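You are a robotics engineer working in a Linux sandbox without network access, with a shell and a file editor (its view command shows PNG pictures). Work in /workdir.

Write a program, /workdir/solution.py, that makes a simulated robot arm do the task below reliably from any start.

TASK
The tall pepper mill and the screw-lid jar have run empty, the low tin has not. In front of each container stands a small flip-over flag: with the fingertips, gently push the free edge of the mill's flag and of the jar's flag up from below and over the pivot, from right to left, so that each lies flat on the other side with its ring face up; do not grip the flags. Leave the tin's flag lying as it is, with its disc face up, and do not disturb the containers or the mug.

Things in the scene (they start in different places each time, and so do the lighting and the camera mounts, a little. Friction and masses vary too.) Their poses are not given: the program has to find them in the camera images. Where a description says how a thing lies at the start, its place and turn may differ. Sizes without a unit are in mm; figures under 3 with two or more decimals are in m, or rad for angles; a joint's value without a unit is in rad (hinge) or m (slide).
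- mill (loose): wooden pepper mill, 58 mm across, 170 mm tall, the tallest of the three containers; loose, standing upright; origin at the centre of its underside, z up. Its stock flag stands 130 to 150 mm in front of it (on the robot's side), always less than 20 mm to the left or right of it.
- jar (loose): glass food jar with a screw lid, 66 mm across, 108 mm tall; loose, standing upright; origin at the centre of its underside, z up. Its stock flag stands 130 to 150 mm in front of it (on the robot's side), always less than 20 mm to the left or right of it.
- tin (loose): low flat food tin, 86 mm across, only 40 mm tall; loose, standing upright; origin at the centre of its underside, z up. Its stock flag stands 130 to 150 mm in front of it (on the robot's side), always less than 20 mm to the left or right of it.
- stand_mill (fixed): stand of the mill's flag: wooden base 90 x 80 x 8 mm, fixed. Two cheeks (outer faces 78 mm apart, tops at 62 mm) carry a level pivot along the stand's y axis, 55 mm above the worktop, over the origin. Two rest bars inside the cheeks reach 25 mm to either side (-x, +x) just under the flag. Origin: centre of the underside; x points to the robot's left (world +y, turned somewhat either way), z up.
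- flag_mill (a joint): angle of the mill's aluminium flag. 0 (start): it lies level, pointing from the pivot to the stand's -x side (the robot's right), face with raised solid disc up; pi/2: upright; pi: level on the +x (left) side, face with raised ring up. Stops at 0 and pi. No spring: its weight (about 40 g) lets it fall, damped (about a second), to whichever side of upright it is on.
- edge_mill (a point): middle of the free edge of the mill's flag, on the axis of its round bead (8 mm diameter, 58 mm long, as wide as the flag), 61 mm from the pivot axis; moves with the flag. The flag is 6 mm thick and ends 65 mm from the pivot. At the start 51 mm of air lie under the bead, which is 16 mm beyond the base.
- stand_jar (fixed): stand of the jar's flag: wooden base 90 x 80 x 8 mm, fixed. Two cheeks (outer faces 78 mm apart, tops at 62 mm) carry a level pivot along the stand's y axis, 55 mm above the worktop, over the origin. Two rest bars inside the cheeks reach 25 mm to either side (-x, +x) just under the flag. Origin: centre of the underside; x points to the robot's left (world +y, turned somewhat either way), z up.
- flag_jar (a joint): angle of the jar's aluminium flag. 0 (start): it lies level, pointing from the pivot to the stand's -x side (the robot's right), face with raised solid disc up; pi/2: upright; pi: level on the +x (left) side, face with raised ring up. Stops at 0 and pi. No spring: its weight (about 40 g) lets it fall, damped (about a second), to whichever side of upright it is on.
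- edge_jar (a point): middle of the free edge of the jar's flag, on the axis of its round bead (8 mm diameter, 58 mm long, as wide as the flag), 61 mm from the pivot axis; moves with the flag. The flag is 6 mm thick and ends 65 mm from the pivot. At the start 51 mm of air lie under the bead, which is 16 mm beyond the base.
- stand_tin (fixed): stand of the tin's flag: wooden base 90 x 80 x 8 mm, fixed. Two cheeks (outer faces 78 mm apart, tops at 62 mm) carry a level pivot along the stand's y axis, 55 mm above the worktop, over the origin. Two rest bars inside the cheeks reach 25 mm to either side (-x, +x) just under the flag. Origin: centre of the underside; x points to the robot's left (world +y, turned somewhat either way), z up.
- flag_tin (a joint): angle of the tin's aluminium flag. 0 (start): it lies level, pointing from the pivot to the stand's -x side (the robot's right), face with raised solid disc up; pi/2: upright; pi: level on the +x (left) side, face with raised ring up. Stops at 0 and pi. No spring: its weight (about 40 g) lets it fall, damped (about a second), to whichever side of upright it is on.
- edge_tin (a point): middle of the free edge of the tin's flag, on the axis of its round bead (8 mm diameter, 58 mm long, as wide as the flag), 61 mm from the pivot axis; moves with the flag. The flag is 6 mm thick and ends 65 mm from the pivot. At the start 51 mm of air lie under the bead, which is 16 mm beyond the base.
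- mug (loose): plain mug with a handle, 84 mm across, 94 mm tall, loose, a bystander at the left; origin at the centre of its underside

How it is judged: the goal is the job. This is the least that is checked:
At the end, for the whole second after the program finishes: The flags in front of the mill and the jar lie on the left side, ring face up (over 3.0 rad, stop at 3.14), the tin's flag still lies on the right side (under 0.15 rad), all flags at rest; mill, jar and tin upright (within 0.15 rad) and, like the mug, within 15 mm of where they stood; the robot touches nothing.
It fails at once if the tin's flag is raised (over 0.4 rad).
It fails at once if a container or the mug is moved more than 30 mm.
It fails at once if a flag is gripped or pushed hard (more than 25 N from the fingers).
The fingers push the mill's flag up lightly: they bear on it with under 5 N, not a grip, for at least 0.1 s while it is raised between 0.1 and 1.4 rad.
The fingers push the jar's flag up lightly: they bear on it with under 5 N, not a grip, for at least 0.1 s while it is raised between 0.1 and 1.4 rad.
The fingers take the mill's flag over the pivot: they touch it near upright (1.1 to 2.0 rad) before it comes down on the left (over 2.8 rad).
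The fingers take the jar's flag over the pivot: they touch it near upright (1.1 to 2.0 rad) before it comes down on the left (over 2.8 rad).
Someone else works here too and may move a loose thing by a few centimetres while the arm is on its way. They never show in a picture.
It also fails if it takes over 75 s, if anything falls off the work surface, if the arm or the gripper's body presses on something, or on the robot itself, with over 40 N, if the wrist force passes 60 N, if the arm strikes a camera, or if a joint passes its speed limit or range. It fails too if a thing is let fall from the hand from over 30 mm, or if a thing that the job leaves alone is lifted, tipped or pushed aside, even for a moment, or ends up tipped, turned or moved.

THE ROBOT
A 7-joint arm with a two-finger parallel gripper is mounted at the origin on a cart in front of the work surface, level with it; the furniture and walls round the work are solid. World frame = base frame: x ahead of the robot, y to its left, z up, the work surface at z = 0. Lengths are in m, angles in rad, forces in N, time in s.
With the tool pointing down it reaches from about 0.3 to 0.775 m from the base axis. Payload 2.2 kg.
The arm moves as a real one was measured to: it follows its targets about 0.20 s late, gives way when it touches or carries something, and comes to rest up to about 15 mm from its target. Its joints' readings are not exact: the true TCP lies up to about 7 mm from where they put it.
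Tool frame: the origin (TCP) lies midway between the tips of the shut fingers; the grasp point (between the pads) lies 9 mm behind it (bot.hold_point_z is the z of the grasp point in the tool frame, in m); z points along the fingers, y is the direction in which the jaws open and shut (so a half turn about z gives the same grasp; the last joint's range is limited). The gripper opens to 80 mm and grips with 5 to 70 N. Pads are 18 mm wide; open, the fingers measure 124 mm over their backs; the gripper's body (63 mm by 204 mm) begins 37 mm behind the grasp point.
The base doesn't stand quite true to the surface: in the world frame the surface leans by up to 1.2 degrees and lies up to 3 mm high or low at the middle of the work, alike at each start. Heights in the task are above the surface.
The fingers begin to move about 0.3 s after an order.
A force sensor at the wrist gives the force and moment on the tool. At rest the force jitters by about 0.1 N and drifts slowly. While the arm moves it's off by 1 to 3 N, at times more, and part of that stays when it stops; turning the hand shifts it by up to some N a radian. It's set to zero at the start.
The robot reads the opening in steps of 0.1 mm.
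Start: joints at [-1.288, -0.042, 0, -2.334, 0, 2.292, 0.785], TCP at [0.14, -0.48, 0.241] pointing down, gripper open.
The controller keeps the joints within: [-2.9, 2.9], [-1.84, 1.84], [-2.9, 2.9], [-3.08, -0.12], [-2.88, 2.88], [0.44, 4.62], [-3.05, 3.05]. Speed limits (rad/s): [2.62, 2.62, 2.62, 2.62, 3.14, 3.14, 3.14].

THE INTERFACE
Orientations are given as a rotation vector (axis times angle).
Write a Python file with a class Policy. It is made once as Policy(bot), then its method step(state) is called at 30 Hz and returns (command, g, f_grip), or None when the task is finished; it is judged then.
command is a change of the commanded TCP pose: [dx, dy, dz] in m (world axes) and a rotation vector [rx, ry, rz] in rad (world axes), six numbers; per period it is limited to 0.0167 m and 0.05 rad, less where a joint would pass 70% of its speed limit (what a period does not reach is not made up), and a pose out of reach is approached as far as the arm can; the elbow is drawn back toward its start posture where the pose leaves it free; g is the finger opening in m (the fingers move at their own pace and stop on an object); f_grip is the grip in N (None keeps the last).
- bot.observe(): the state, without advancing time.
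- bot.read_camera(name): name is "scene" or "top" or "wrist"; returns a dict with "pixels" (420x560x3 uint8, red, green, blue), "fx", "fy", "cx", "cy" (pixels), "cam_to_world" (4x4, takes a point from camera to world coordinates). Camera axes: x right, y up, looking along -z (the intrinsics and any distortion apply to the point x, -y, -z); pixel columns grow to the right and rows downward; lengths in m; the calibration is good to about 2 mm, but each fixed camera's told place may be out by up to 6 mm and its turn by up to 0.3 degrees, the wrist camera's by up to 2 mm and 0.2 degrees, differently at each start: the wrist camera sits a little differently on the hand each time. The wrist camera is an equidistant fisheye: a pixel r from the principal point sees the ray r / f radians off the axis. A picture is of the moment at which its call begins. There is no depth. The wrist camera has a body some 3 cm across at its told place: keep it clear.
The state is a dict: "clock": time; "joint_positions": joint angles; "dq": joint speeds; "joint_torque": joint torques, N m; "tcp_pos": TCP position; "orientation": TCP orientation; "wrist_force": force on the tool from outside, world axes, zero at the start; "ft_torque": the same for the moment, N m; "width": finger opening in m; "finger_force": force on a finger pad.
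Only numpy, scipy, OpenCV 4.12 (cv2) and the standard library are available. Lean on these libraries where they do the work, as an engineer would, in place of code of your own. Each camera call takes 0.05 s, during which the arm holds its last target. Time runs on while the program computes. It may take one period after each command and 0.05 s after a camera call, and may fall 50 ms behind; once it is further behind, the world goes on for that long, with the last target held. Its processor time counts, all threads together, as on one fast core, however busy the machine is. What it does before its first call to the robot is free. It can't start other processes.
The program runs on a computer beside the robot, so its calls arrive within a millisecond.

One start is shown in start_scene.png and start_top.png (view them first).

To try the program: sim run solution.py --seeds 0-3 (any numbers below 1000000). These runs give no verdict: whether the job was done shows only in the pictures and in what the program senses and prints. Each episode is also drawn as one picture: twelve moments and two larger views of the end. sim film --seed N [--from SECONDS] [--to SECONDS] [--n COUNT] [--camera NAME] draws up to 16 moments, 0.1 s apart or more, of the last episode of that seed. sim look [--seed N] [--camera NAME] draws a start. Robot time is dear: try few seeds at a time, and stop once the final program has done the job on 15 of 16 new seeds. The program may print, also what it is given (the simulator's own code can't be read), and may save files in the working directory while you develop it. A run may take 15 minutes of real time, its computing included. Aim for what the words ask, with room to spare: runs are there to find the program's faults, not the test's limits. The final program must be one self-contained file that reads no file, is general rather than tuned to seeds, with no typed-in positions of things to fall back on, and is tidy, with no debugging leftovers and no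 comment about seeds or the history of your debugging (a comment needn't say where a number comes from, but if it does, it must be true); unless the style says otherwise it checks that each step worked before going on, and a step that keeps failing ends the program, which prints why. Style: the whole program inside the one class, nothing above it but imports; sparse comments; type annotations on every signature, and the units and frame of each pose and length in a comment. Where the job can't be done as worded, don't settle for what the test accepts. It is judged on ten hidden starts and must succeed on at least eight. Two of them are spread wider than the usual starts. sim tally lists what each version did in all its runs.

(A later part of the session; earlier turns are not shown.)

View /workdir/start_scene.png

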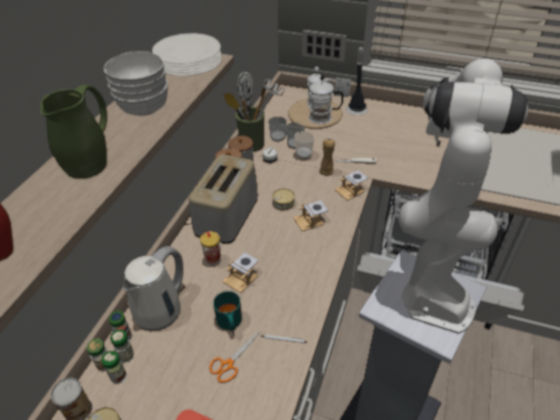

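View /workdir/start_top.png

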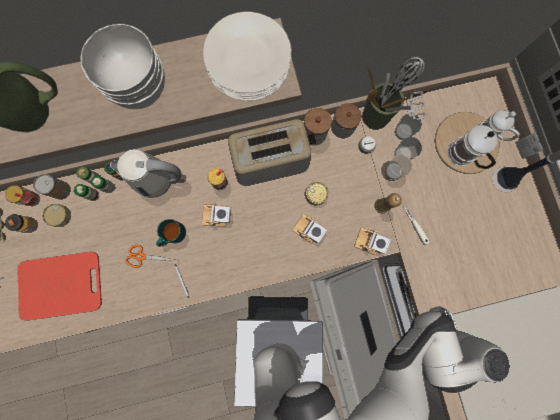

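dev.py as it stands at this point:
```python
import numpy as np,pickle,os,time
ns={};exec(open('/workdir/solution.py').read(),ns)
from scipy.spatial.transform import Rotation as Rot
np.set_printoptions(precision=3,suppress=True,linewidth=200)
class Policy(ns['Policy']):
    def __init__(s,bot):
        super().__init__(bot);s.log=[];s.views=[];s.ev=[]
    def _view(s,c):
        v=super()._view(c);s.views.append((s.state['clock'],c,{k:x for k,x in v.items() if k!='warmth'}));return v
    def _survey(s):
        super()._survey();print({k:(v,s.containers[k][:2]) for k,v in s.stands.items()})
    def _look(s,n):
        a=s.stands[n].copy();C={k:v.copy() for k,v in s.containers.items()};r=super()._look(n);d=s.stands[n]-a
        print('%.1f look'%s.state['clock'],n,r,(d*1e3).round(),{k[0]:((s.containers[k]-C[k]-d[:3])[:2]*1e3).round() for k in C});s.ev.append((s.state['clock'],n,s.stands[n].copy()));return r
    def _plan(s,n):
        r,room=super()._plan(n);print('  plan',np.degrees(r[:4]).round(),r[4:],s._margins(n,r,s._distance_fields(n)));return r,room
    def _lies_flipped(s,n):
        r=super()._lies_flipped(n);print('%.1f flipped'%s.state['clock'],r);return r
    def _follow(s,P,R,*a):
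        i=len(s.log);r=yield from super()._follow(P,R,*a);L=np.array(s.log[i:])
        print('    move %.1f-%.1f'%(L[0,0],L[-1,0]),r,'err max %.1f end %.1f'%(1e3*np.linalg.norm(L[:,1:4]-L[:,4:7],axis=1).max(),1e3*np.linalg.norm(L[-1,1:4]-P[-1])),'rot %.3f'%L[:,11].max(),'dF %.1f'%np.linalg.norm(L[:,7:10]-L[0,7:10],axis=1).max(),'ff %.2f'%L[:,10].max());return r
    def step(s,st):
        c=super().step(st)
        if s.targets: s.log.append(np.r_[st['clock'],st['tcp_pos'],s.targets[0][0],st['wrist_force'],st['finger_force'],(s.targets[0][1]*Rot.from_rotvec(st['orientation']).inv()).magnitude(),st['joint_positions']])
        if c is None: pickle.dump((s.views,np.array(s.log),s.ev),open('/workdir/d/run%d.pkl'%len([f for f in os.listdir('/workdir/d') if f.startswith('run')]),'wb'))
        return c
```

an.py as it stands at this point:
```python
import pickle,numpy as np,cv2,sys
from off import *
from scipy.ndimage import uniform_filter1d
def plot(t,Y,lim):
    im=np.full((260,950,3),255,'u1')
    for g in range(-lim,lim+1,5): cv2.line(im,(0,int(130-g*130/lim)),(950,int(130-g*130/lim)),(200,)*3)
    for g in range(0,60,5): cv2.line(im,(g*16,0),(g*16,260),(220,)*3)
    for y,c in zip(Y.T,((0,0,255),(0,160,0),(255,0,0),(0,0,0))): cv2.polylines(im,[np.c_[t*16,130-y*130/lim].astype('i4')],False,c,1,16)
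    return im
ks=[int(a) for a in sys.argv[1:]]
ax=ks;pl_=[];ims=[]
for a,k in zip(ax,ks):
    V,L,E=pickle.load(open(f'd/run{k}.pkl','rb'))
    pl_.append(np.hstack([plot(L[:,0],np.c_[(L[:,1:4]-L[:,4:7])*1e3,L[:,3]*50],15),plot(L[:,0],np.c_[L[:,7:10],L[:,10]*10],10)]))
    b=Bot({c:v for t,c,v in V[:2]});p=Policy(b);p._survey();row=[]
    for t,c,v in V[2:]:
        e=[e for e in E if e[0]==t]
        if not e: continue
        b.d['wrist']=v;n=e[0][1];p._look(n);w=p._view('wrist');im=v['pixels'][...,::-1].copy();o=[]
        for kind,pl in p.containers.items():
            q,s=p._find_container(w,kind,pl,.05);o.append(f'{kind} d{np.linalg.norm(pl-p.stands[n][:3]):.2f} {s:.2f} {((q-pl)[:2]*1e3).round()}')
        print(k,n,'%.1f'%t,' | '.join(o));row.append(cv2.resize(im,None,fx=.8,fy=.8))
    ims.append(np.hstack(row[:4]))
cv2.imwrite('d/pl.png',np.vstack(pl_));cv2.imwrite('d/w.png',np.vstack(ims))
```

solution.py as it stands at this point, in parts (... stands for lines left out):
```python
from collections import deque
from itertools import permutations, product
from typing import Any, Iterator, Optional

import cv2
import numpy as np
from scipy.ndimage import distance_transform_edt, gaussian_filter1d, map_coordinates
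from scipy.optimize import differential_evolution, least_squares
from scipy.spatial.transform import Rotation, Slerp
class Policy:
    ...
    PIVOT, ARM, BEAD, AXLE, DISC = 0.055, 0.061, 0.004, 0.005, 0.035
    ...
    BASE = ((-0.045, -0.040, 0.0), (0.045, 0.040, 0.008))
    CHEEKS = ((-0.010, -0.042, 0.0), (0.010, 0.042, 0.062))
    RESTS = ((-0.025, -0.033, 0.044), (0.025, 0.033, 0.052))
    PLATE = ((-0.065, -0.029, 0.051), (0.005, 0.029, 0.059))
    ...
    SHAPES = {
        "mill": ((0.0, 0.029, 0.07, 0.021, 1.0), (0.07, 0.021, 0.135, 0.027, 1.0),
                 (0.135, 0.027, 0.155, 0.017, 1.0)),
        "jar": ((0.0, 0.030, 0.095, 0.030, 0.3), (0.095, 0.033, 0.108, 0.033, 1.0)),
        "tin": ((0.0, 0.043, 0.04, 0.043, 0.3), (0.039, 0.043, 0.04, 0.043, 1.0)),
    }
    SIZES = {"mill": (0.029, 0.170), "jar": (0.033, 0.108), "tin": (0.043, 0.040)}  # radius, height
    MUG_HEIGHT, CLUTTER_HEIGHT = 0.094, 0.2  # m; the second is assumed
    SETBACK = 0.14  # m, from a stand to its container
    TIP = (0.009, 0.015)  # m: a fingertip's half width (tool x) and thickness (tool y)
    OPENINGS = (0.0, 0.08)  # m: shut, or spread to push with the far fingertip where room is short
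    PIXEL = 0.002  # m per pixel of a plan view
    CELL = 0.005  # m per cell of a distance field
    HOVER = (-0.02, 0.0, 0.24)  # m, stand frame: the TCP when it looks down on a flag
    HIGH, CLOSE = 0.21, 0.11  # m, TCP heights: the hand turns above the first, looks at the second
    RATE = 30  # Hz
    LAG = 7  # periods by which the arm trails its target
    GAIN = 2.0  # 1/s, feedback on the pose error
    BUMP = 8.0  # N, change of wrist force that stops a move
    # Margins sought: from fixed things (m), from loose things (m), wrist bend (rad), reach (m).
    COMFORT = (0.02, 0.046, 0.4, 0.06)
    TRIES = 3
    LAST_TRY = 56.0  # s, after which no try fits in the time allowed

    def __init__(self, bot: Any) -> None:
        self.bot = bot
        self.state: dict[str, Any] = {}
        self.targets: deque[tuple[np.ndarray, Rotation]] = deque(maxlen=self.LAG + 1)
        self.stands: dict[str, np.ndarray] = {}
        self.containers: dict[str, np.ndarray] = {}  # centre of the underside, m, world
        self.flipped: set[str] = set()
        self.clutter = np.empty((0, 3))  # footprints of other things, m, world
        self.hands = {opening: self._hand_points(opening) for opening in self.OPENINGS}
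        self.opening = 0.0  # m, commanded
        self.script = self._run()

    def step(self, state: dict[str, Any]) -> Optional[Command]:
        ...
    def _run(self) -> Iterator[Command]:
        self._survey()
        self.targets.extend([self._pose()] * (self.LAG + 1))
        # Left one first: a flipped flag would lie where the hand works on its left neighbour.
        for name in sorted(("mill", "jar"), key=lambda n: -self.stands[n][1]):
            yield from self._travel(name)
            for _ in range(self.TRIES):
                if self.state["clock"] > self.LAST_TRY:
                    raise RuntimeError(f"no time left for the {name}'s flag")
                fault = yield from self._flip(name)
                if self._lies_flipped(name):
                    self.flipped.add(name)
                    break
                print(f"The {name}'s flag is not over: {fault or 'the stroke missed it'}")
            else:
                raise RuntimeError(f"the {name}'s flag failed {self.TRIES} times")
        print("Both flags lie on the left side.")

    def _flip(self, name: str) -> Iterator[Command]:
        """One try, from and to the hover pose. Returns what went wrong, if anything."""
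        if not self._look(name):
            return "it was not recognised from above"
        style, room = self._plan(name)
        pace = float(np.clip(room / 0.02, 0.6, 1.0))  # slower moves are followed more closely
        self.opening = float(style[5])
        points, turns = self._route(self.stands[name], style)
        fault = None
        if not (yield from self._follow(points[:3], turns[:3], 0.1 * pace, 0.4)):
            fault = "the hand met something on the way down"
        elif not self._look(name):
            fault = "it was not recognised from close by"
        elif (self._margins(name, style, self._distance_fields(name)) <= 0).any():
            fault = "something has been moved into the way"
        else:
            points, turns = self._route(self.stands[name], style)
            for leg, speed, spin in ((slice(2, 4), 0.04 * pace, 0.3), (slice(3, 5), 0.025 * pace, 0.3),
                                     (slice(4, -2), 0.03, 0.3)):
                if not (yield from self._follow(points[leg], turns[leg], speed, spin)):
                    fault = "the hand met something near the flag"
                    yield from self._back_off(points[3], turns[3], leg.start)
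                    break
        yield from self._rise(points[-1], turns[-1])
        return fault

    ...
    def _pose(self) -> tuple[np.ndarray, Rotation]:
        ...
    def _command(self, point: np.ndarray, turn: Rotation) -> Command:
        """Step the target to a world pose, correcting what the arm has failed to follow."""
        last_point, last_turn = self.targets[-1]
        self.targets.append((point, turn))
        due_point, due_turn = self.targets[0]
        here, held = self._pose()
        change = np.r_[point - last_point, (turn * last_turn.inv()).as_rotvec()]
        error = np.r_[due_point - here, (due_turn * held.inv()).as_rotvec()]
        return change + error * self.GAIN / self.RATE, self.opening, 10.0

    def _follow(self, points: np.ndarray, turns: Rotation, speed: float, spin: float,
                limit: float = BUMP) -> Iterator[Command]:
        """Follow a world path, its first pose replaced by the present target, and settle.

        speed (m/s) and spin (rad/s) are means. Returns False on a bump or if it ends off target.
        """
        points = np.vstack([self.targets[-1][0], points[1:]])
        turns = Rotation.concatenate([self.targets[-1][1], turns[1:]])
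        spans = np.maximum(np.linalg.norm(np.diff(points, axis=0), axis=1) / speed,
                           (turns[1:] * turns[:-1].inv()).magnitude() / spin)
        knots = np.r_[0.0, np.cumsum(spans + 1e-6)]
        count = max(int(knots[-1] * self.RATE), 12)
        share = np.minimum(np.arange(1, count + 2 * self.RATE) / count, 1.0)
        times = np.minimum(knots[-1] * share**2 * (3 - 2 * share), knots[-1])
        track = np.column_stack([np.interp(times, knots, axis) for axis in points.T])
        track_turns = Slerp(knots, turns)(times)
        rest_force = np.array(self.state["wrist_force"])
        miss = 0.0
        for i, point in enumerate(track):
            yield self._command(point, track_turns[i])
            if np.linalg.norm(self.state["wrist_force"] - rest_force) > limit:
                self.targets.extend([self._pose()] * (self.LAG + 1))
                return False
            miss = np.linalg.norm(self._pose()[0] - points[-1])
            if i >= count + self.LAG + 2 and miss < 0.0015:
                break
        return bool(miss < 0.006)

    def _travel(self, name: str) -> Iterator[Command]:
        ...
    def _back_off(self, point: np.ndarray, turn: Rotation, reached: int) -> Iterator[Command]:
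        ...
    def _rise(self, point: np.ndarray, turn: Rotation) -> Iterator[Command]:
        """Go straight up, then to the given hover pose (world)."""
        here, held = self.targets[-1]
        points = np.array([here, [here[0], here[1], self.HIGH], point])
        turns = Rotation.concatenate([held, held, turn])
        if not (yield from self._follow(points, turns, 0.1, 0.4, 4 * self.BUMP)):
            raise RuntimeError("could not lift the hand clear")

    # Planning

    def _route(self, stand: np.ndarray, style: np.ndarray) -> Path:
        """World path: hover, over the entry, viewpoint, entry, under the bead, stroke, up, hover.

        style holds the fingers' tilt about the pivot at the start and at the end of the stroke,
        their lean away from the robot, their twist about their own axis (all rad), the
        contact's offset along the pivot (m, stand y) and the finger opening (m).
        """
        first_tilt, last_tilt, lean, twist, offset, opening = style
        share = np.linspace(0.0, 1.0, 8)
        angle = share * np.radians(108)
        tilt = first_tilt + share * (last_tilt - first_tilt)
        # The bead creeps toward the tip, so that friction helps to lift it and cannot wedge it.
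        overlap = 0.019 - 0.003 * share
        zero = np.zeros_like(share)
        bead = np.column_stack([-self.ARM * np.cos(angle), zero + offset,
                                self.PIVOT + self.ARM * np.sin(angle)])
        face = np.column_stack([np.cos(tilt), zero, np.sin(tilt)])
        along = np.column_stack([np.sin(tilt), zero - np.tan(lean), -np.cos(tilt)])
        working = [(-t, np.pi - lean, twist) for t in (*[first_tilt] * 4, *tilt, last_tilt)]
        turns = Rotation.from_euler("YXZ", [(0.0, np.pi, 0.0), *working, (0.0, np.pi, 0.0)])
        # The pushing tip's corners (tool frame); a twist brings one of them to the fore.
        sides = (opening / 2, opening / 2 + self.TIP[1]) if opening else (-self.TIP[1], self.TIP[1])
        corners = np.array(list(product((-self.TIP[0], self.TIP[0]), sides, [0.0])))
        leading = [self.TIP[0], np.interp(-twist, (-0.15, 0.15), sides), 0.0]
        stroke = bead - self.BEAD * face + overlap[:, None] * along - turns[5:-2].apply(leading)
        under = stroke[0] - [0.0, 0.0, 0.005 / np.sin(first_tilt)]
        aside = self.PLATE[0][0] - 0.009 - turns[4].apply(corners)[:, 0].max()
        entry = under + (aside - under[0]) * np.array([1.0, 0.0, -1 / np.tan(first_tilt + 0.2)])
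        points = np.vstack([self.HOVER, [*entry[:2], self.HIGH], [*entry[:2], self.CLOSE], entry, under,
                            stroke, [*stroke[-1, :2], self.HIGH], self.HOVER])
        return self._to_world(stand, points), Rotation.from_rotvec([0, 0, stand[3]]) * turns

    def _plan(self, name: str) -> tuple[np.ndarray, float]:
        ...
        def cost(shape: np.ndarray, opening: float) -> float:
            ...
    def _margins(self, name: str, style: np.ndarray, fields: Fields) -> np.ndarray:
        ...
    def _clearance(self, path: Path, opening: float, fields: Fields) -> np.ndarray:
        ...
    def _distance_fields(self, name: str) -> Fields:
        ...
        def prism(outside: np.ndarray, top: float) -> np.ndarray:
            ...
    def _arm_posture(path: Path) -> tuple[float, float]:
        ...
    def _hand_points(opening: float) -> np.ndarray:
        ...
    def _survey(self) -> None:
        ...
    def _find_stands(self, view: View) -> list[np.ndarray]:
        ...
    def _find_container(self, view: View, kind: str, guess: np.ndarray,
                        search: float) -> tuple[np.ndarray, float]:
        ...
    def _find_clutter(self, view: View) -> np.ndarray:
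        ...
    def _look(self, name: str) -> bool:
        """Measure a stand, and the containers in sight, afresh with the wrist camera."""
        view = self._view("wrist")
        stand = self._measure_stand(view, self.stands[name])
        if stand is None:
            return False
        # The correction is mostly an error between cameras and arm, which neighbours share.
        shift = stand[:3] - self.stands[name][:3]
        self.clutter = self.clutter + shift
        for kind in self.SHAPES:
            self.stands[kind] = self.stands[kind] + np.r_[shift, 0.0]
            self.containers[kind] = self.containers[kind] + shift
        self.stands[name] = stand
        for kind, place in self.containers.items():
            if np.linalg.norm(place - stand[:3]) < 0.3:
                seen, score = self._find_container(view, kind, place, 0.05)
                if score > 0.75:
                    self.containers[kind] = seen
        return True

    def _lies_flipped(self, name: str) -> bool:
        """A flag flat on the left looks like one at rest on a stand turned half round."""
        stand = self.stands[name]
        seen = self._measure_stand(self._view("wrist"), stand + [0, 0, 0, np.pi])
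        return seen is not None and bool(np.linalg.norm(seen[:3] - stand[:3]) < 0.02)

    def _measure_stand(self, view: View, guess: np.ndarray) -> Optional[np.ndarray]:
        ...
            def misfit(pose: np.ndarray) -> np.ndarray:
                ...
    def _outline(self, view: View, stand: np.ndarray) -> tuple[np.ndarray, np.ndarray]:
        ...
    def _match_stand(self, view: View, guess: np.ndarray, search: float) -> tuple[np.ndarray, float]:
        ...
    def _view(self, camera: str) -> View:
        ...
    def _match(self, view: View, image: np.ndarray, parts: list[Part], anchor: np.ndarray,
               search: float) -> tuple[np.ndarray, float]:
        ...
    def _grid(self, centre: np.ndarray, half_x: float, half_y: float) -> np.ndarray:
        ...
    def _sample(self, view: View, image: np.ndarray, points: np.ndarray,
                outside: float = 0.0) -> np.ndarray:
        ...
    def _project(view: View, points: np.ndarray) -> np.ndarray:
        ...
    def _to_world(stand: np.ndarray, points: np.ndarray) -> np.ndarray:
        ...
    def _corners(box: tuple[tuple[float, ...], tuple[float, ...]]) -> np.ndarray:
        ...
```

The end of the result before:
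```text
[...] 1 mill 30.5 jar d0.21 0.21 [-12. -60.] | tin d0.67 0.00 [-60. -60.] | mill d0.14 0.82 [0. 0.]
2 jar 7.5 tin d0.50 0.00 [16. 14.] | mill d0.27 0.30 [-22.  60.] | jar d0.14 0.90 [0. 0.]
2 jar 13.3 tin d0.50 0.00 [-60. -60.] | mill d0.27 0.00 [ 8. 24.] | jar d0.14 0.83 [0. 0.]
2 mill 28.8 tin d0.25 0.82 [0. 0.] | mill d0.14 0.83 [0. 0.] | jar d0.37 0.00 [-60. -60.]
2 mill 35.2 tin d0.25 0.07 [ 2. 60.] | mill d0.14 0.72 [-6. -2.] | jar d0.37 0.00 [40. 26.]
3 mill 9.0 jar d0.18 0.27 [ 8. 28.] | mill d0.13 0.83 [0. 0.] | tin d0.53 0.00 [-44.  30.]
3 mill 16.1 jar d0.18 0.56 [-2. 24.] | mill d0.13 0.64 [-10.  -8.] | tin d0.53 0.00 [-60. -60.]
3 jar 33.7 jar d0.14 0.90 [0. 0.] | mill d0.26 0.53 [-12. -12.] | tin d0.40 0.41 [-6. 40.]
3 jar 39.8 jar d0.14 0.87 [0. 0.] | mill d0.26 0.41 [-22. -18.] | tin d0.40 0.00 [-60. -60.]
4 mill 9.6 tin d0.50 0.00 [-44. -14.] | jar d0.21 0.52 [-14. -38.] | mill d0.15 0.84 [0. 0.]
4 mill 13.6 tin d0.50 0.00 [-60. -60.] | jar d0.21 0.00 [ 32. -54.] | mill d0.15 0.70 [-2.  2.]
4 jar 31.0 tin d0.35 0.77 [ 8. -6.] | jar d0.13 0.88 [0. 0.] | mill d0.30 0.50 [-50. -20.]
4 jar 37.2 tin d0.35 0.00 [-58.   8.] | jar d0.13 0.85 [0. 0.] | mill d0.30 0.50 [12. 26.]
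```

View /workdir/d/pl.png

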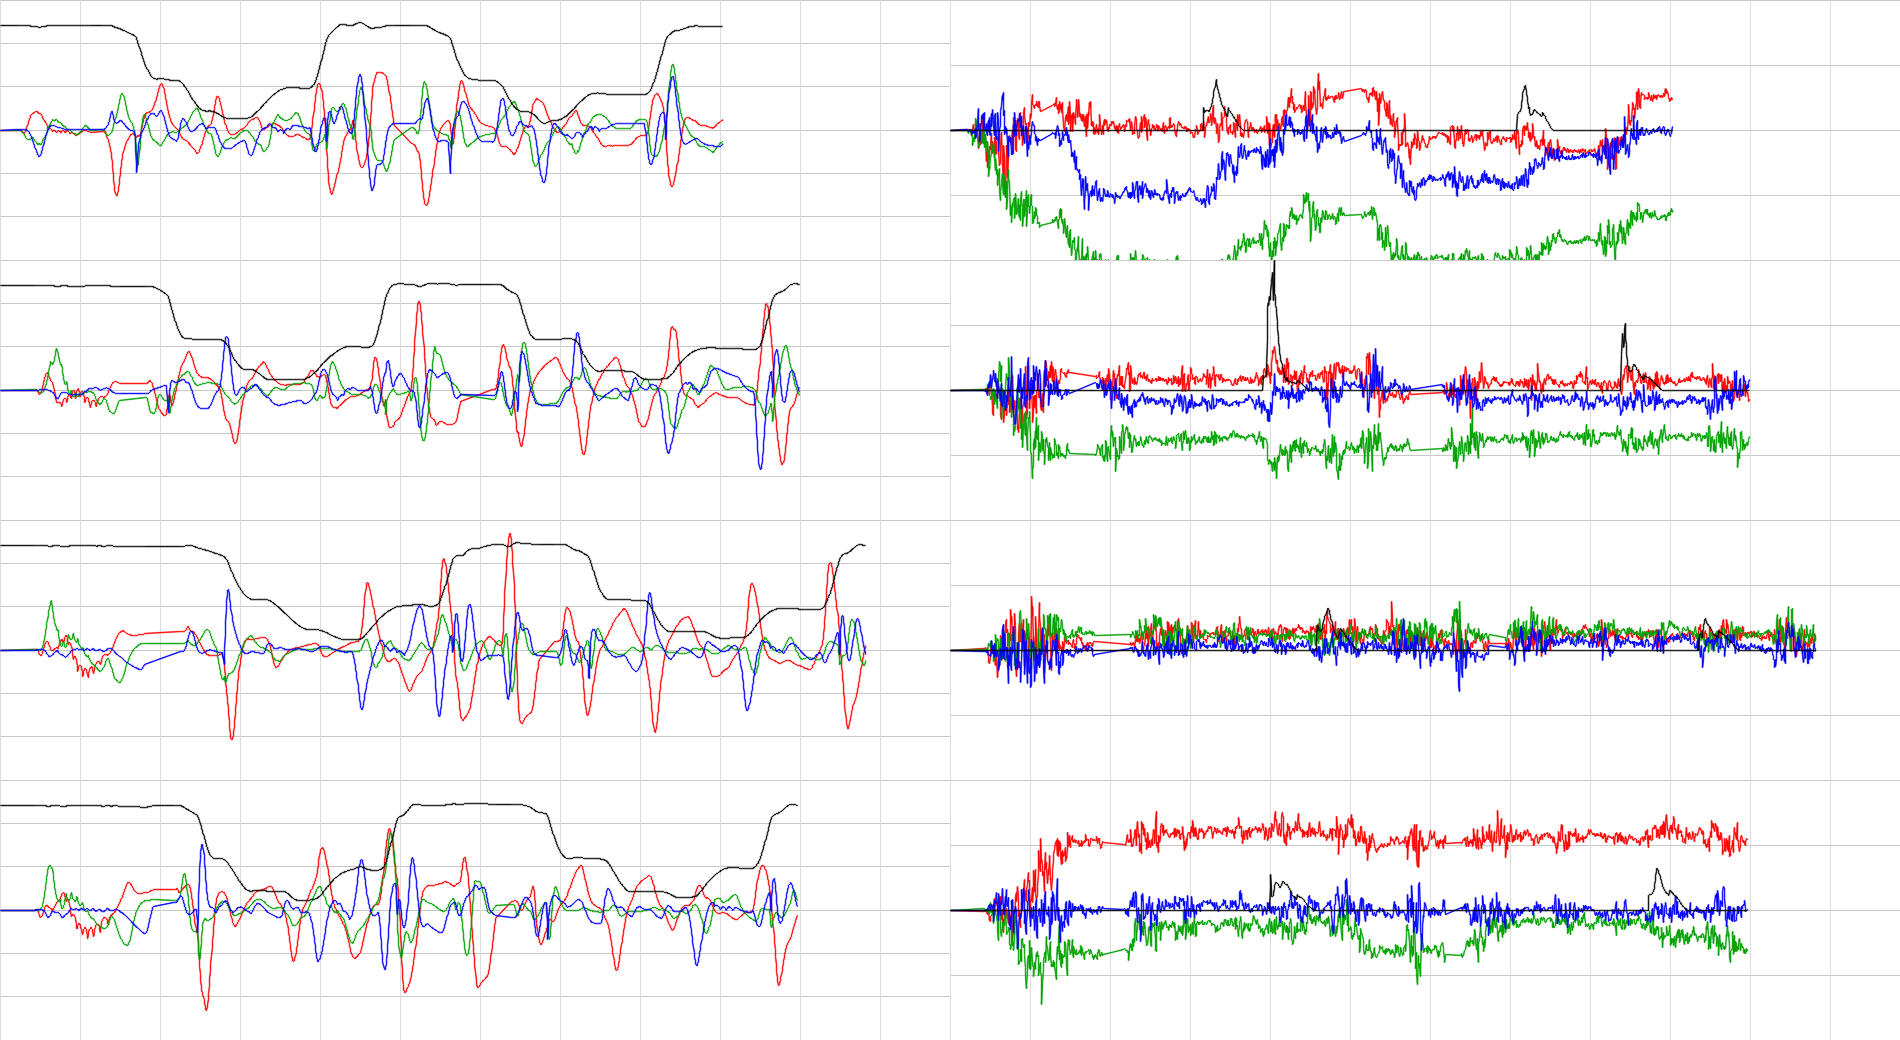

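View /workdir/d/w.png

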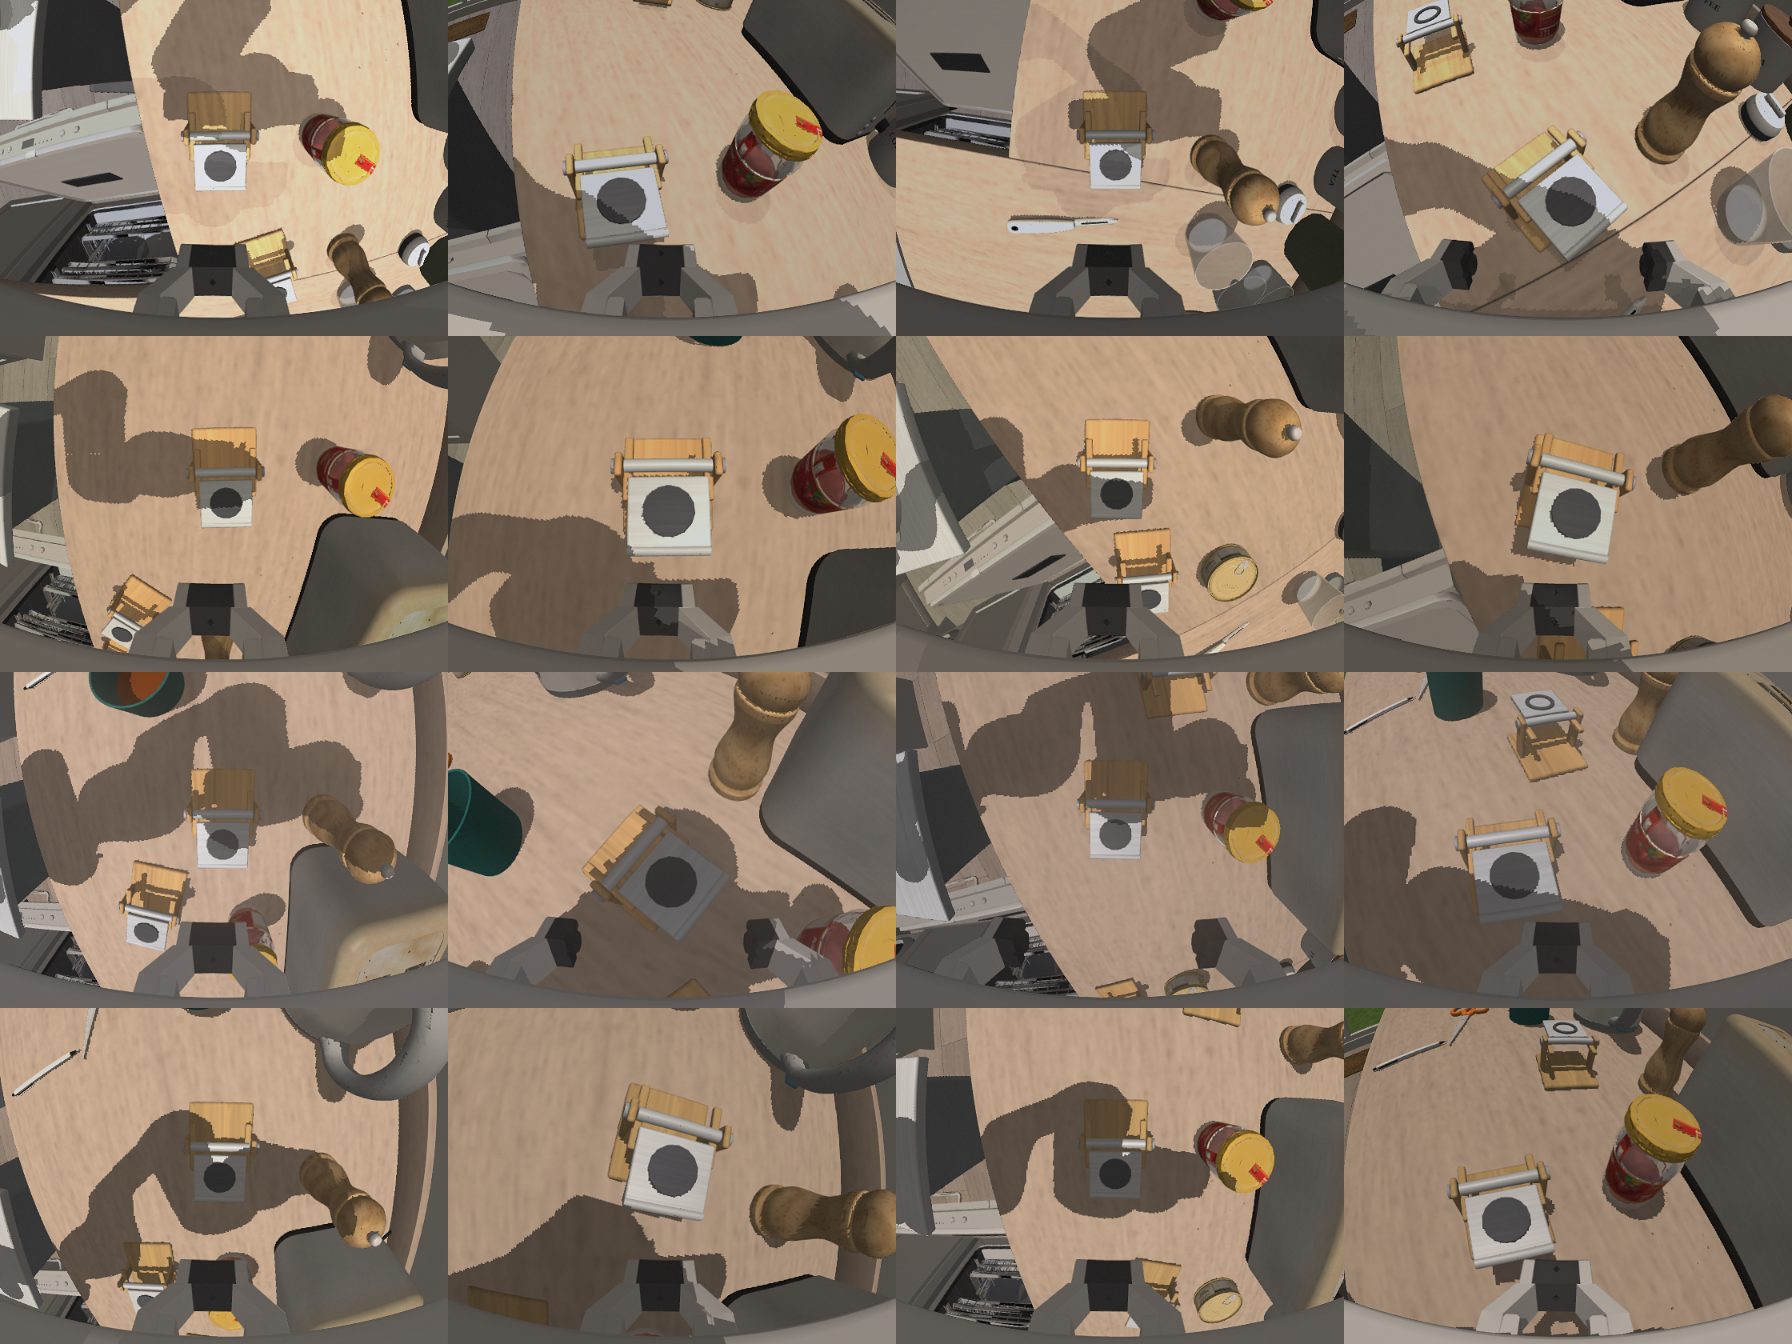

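```bash
cd /workdir; python3 - <<'E'
s=open('solution.py').read()
def rep(a,b):
    global s
    assert s.count(a)==1,a
    s=s.replace(a,b)
def between(a,b,new):
    global s
    i=s.index(a);j=s.index(b,i);s=s[:i]+new+s[j:]
between("            yield from self._travel(name)","                if self._lies_flipped",'''            for attempt in range(self.TRIES):
                if self.state["clock"] > self.LAST_TRY:
                    raise RuntimeError(f"no time left for the {name}'s flag")
                yield from self._travel(name, 0.025 * attempt)
                fault = yield from self._flip(name)
''')
between("    def _flip(","    # Motion",'''    def _flip(self, name: str) -> Generator[Command, None, Optional[str]]:
        """One try, from and to the hover pose. Returns what went wrong, if anything."""
        if not self._look(name):
            return "it was not recognised from above"
        style, room = self._plan(name)
        self.opening = float(style[5])
        pace = float(np.clip(room / 0.02, 0.6, 1.0))  # slower moves are followed more closely
        points, turns = self._route(self.stands[name], style)
        if not (yield from self._follow(points[:3], turns[:3], 0.08 * pace, 0.4)):
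            fault = "the hand was stopped on the way down"
        elif not self._look(name):
            fault = "it was not recognised from close by"
        elif (self._margins(name, style, self._distance_fields(name)) <= 0).any():
            fault = "something has been moved into the way"
        else:
            fault = yield from self._push(self._route(self.stands[name], style), pace)
        here, held = self.targets[-1]
        way_up = np.array([here, [here[0], here[1], points[-2, 2]], points[-1]])
        if not (yield from self._follow(way_up, Rotation.concatenate([held, held, turns[-1]]),
                                        0.08 * pace, 0.4, limit=3 * self.BUMP)):
            raise RuntimeError("could not lift the hand clear")
        return fault

    def _push(self, path: Path, pace: float) -> Generator[Command, None, Optional[str]]:
        """Go down beside the flag, in under its bead, then up and over. Backs out on a fault."""
        points, turns = path
        for leg, speed, tolerance in ((slice(2, 4), 0.04 * pace, 0.002),
                                      (slice(3, 5), 0.025 * pace, 0.002),
                                      (slice(4, -2), 0.025, 0.004)):
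            if not (yield from self._follow(points[leg], turns[leg], speed, 0.25, tolerance)):
                reached = 3 + np.linalg.norm(points[3:-2] - self._pose()[0], axis=1).argmin()
                back = slice(reached, 1, -1)
                yield from self._follow(points[back], turns[back], 0.04, 0.3, limit=3 * self.BUMP)
                return "the hand was stopped near the flag"
        return None

''')
between("        return change + error","    # Planning",'''        correction = self.KP * (error - self.error) + self.KI * error / self.RATE
        self.error = error
        return change + correction, self.opening, 10.0

    def _hold(self) -> None:
        """Make the present pose the target."""
        self.targets.extend([self._pose()] * (self.LAG + 1))

    def _follow(self, points: np.ndarray, turns: Rotation, speed: float, spin: float,
                tolerance: float = 0.005, limit: float = BUMP) -> Generator[Command, None, bool]:
        """Follow a world path, its first pose replaced by the present target, and settle.

        speed (m/s) and spin (rad/s) are means; tolerance (m) is for the end point.
        Returns False if the wrist force changes by over limit (N) or the arm ends well off target.
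        """
        points = np.vstack([self.targets[-1][0], points[1:]])
        turns = Rotation.concatenate([self.targets[-1][1], turns[1:]])
        spans = np.maximum(np.linalg.norm(np.diff(points, axis=0), axis=1) / speed,
                           (turns[1:] * turns[:-1].inv()).magnitude() / spin)
        knots = np.r_[0.0, np.cumsum(spans + 1e-6)]
        count = max(int(knots[-1] * self.RATE), 12)
        share = np.minimum(np.arange(1, count + 2 * self.RATE) / count, 1.0)
        times = np.minimum(knots[-1] * share**2 * (3 - 2 * share), knots[-1])
        track = np.column_stack([np.interp(times, knots, axis) for axis in points.T])
        track_turns = Slerp(knots, turns)(times)
        limits = limit + self.DRIFT * (track_turns * turns[0].inv()).magnitude()
        force = rest_force = np.array(self.state["wrist_force"])
        for i, point in enumerate(track):
            yield self._command(point, track_turns[i])
            force = force + 0.4 * (self.state["wrist_force"] - force)
            if np.linalg.norm(force - rest_force) > limits[i]:
                self._hold()
                return False
            if i >= count + self.LAG and np.linalg.norm(self._pose()[0] - points[-1]) < tolerance:
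                return True
        return bool(np.linalg.norm(self._pose()[0] - points[-1]) < tolerance + 0.004)

    def _travel(self, name: str, nearer: float) -> Iterator[Command]:
        """Swing round the base to the hover pose over a flag, drawn nearer (m) to the base."""
        here, held = self.targets[-1]
        stand, heading = self.stands[name], held.apply([1, 0, 0])
        goal = self._to_world(stand, np.add(self.HOVER, [0.0, nearer, 0.0]))
        ends = [(np.hypot(x, y), np.arctan2(y, x), z, yaw)
                for (x, y, z), yaw in ((here, np.arctan2(heading[1], heading[0])), (goal, stand[3]))]
        radius, bearing, z, yaw = np.linspace(*ends, 12).T
        points = np.column_stack([radius * np.cos(bearing), radius * np.sin(bearing), z])
        turns = Rotation.from_euler("ZYX", [(angle, 0.0, np.pi) for angle in yaw])
        if not (yield from self._follow(points, turns, 0.18, 0.7, limit=2 * self.BUMP)):
            raise RuntimeError(f"could not get over the {name}'s flag")

''')
rep("        self.targets.extend([self._pose()] * (self.LAG + 1))\n        # Left","        self._hold()\n        # Left")
rep("Any, Iterator","Any, Generator, Iterator")
rep("    GAIN = 2.0  # 1/s, feedback on the pose error\n","    KP, KI = 0.5, 2.8  # feedback on the pose error; KI in 1/s\n")
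rep("    BUMP = 8.0  # N, change of wrist force that stops a move\n","    BUMP = 7.0  # N, change of wrist force that stops a move\n    DRIFT = 5.0  # N/rad, allowed on top of that as the hand turns\n")
rep("LAST_TRY = 56.0","LAST_TRY = 55.0")
rep("        self.stands: dict","        self.error = np.zeros(6)  # last pose error, m and rad, world\n        self.top_offset = np.zeros(3)  # m, world: where the arm finds things less where the top camera does\n        self.stands: dict")
rep("0.019 - 0.003 * share","np.interp(angle, (0.0, 0.55), (0.021, 0.016))")
between("        self.clutter = self.clutter + shift","    def _lies_flipped",'''        self.top_offset = self.top_offset + shift
        self.clutter = self.clutter + shift
        for kind in self.SHAPES:
            self.stands[kind] = self.stands[kind] + np.r_[shift, 0.0]
            self.containers[kind] = self.containers[kind] + shift
        self.stands[name] = stand
        top = self._view("top")
        top["cam_to_world"] = np.array(top["cam_to_world"])
        top["cam_to_world"][:3, 3] += self.top_offset
        for kind, place in self.containers.items():
            if np.linalg.norm(place - stand[:3]) < 0.3:
                seen, score = max((self._find_container(v, kind, place, 0.05) for v in (view, top)),
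                                  key=lambda fit: fit[1])
                if score > 0.78:
                    self.containers[kind] = seen
        return True

''')
rep('"""Measure a stand, and the containers in sight, afresh with the wrist camera."""','"""Measure a stand with the wrist camera, and check where the containers near it are now."""')
open('solution.py','w').write(s)
E
sed -i 's/def _follow(s,P,R,\*a)/def _follow(s,P,R,*a,**k)/; s/_follow(P,R,\*a);/_follow(P,R,*a,**k);/' dev.py
sed -i "s/if not e: continue/if c!='wrist' or not e: continue/" an.py
sim run dev.py --seeds 17,19,21,4 2>&1 | cut -c1-200; python3 an.py 5 6 7 8 >/dev/null
```

View /workdir/d/pl.png

```text
seed 17: ran (43.03 s, 4.37 s of it while the program computed)
  peaks (forces smoothed over 0.04 s; joint_speed as a share of its limit): {'wrist_N': 1.9, 'joint_speed': 0.32}
  printed:
    {'tin': (array([ 0.43 , -0.244,  0.   ,  1.326]), array([ 0.551, -0.311])), 'mill': (array([ 0.441, -0.089,  0.   ,  1.257]), array([ 0.581, -0.081])), 'jar': (array([0.496, 0.181, 0.   , 1.92 ]),
        move 0.0-6.1 True err max 3.8 end 2.0 rot 0.010 dF 6.8 ff 0.00
    6.2 look jar True [11. -5.  8. 34.] {'t': array([0., 0.]), 'm': array([0., 0.]), 'j': array([-2.,  2.])}
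      plan [29. 17.  0. -8.] [0.002 0.   ] [0.015 0.031 0.5   0.218]
        move 6.2-10.7 True err max 4.0 end 1.4 rot 0.030 dF 2.7 ff 0.00
    10.7 look jar True [-5. -2. -5.  0.] {'t': array([0., 0.]), 'm': array([0., 0.]), 'j': array([ 2., -2.])}
        move 10.7-12.9 True err max 2.6 end 0.5 rot 0.003 dF 1.7 ff 0.00
        move 12.9-14.4 True err max 2.3 end 1.3 rot 0.008 dF 1.1 ff 0.00
        move 14.4-19.7 True err max 4.8 end 0.4 rot 0.014 dF 2.8 ff 0.67
        move 19.7-22.3 True err max 3.6 end 2.2 rot 0.025 dF 2.4 ff 0.00
    22.3 flipped True
        move 22.3-24.1 True err max 8.1 end 3.6 rot 0.021 dF 4.7 ff 0.00
    24.2 look mill True [  4.  -1.   6. -15.] {'t': array([0., 0.]), 'm': array([-2.,  2.]), 'j': array([0., 0.])}
      plan [ 37.  37.   8. -17.] [0.011 0.   ] [0.01  0.04  0.539 0.315]
        move 24.2-29.0 True err max 7.9 end 1.0 rot 0.022 dF 3.5 ff 0.00
    29.0 look mill True [-8.  3. -6. 10.] {'t': array([0., 0.]), 'm': array([-2., -2.]), 'j': array([0., 0.])}
        move 29.0-31.3 True err max 2.8 end 0.9 rot 0.003 dF 1.7 ff 0.00
        move 31.4-32.8 True err max 1.9 end 1.1 rot 0.005 dF 1.7 ff 0.00
        move 32.8-38.0 True err max 6.8 end 2.1 rot 0.014 dF 1.7 ff 0.30
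        move 38.1-41.6 True err max 7.8 end 1.3 rot 0.023 dF 2.5 ff 0.00
    41.7 flipped True
    Both flags lie on the left side.
seed 19: ran (44.55 s, 3.58 s of it while the program computed)
  peaks (forces smoothed over 0.04 s; joint_speed as a share of its limit): {'wrist_N': 1.17, 'joint_speed': 0.31}
  printed:
    {'jar': (array([ 0.495, -0.307,  0.   ,  1.536]), array([ 0.631, -0.309])), 'mill': (array([0.42 , 0.307, 0.   , 1.501]), array([0.55 , 0.285])), 'tin': (array([ 0.434, -0.078,  0.   ,  1.152]), a
        move 0.0-6.7 True err max 3.4 end 0.6 rot 0.009 dF 4.0 ff 0.00
    6.8 look mill True [  5.  -7.   6. -18.] {'j': array([0., 0.]), 'm': array([ 2., -2.]), 't': array([0., 0.])}
      plan [47.  4. -9. -5.] [0.005 0.08 ] [0.02  0.044 0.38  0.27 ]
        move 6.8-12.0 True err max 9.8 end 0.9 rot 0.023 dF 3.0 ff 0.00
    12.1 look mill True [-9.  0. -5. 14.] {'j': array([0., 0.]), 'm': array([-2.,  2.]), 't': array([0., 0.])}
        move 12.1-14.2 True err max 1.8 end 1.2 rot 0.003 dF 1.7 ff 0.00
        move 14.2-15.7 True err max 1.5 end 0.8 rot 0.002 dF 1.3 ff 0.00
        move 15.7-20.8 True err max 6.8 end 0.5 rot 0.018 dF 2.0 ff 0.23
        move 20.8-23.4 True err max 6.8 end 1.7 rot 0.013 dF 2.2 ff 0.00
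    23.4 flipped True
        move 23.4-27.4 True err max 2.8 end 2.7 rot 0.019 dF 3.4 ff 0.00
    27.4 look jar True [-2. -6.  8. -7.] {'j': array([0., 0.]), 'm': array([0., 0.]), 't': array([0., 0.])}
      plan [48.  8. 11.  7.] [0.003 0.   ] [0.019 0.045 0.441 0.058]
        move 27.4-32.0 True err max 6.8 end 1.6 rot 0.031 dF 2.4 ff 0.00
    32.0 look jar True [-4.  3. -8. -8.] {'j': array([0., 0.]), 'm': array([0., 0.]), 't': array([0., 0.])}
        move 32.0-34.3 True err max 2.3 end 1.3 rot 0.005 dF 1.7 ff 0.00
        move 34.3-35.8 True err max 5.9 end 1.3 rot 0.007 dF 1.7 ff 0.00
        move 35.8-40.7 True err max 1.9 end 0.8 rot 0.012 dF 2.4 ff 0.37
        move 40.8-43.2 True err max 5.8 end 0.9 rot 0.027 dF 2.3 ff 0.00
    43.2 flipped True
    Both flags lie on the left side.
seed 21: ran (43.27 s, 3.47 s of it while the program computed)
  peaks (forces smoothed over 0.04 s; joint_speed as a share of its limit): {'wrist_N': 1.59, 'joint_speed': 0.46}
  printed:
    {'tin': (array([ 0.547, -0.316,  0.   ,  1.955]), array([ 0.673, -0.28 ])), 'jar': (array([0.503, 0.284, 0.   , 1.047]), array([0.63 , 0.241])), 'mill': (array([ 0.464, -0.051,  0.   ,  0.977]), a
        move 0.0-6.7 True err max 4.6 end 2.1 rot 0.009 dF 4.9 ff 0.00
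    6.7 look jar True [ 4. -8.  6. -1.] {'t': array([0., 0.]), 'j': array([-2.,  0.]), 'm': array([0., 0.])}
      plan [48.  0. -9. -8.] [0.01 0.  ] [0.018 0.023 0.28  0.2  ]
        move 6.7-11.8 True err max 10.4 end 1.5 rot 0.029 dF 3.4 ff 0.00
    11.9 look jar True [-10.   2.  -3.  12.] {'t': array([-0.,  0.]), 'j': array([2., 0.]), 'm': array([0., 0.])}
        move 11.9-14.0 True err max 1.6 end 1.1 rot 0.002 dF 1.6 ff 0.00
        move 14.1-15.5 True err max 2.4 end 0.8 rot 0.013 dF 1.7 ff 0.00
        move 15.5-20.4 True err max 6.0 end 1.0 rot 0.016 dF 3.0 ff 0.84
        move 20.5-22.7 True err max 7.1 end 1.9 rot 0.021 dF 2.9 ff 0.00
    22.8 flipped True
        move 22.8-24.9 True err max 5.6 end 3.0 rot 0.020 dF 2.5 ff 0.00
    25.0 look mill True [ 6. -4.  5. -5.] {'t': array([0., 0.]), 'j': array([0., 0.]), 'm': array([0., 2.])}
      plan [ 48.  35.   4. -10.] [0.009 0.   ] [0.015 0.039 0.374 0.315]
        move 25.0-29.6 True err max 9.4 end 1.3 rot 0.026 dF 3.7 ff 0.00
    29.7 look mill True [-8.  5. -5. 10.] {'t': array([ 0., -0.]), 'j': array([ 0., -0.]), 'm': array([2., 0.])}
        move 29.7-31.9 True err max 3.3 end 1.1 rot 0.010 dF 1.6 ff 0.00
        move 32.0-33.4 True err max 1.6 end 0.6 rot 0.002 dF 1.7 ff 0.00
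        move 33.5-38.5 True err max 6.6 end 0.6 rot 0.016 dF 2.4 ff 0.26
        move 38.5-41.9 True err max 9.6 end 1.4 rot 0.022 dF 2.6 ff 0.00
    41.9 flipped True
    Both flags lie on the left side.
seed 4: ran (45.38 s, 3.17 s of it while the program computed)
  peaks (forces smoothed over 0.04 s; joint_speed as a share of its limit): {'wrist_N': 1.05, 'joint_speed': 0.4}
  printed:
    {'jar': (array([ 0.451, -0.317,  0.   ,  1.885]), array([ 0.593, -0.311])), 'mill': (array([0.45 , 0.283, 0.   , 1.466]), array([0.584, 0.273])), 'tin': (array([ 0.475, -0.116,  0.   ,  0.768]), a
        move 0.0-6.9 True err max 3.6 end 1.5 rot 0.009 dF 9.5 ff 0.00
    7.0 look mill True [11. -2.  4. 60.] {'j': array([0., 0.]), 'm': array([4., 0.]), 't': array([0., 0.])}
      plan [48. 39.  3. -8.] [0.011 0.   ] [0.015 0.03  0.387 0.25 ]
        move 7.0-11.5 True err max 7.8 end 0.9 rot 0.024 dF 3.5 ff 0.00
    11.6 look mill True [-9.  2. -5. 12.] {'j': array([0., 0.]), 'm': array([-4.,  0.]), 't': array([0., 0.])}
        move 11.6-13.8 True err max 1.8 end 1.1 rot 0.005 dF 1.5 ff 0.00
        move 13.8-15.3 True err max 1.3 end 0.8 rot 0.002 dF 1.7 ff 0.00
        move 15.3-20.4 True err max 6.4 end 1.0 rot 0.016 dF 1.8 ff 0.32
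        move 20.4-23.9 True err max 9.2 end 0.9 rot 0.022 dF 2.3 ff 0.00
    24.0 flipped True
        move 24.0-27.8 True err max 2.8 end 1.8 rot 0.018 dF 3.2 ff 0.00
    27.8 look jar True [  3. -10.   7.  -8.] {'j': array([-0.,  0.]), 'm': array([-0.,  0.]), 't': array([-6., -2.])}
      plan [43.  5. 24.  8.] [0.004 0.   ] [0.015 0.045 0.396 0.055]
        move 27.8-32.4 True err max 6.6 end 1.6 rot 0.031 dF 4.7 ff 0.00
    32.5 look jar True [-4.  4. -7. -8.] {'j': array([0., 0.]), 'm': array([0., 0.]), 't': array([6., 2.])}
        move 32.5-34.6 True err max 1.7 end 1.7 rot 0.005 dF 2.2 ff 0.00
        move 34.6-36.1 True err max 6.4 end 1.4 rot 0.006 dF 1.3 ff 0.00
        move 36.1-41.2 True err max 1.5 end 0.7 rot 0.011 dF 2.4 ff 0.36
        move 41.2-44.0 True err max 8.0 end 0.7 rot 0.028 dF 3.4 ff 0.00
    44.0 flipped True
    Both flags lie on the left side.
seed 4 drawn, picture: /workdir/pics/film_38_4.png
seed 17 drawn, picture: /workdir/pics/film_38_17.png
seed 19 drawn, picture: /workdir/pics/film_38_19.png
seed 21 drawn, picture: /workdir/pics/film_38_21.png
4 run
```

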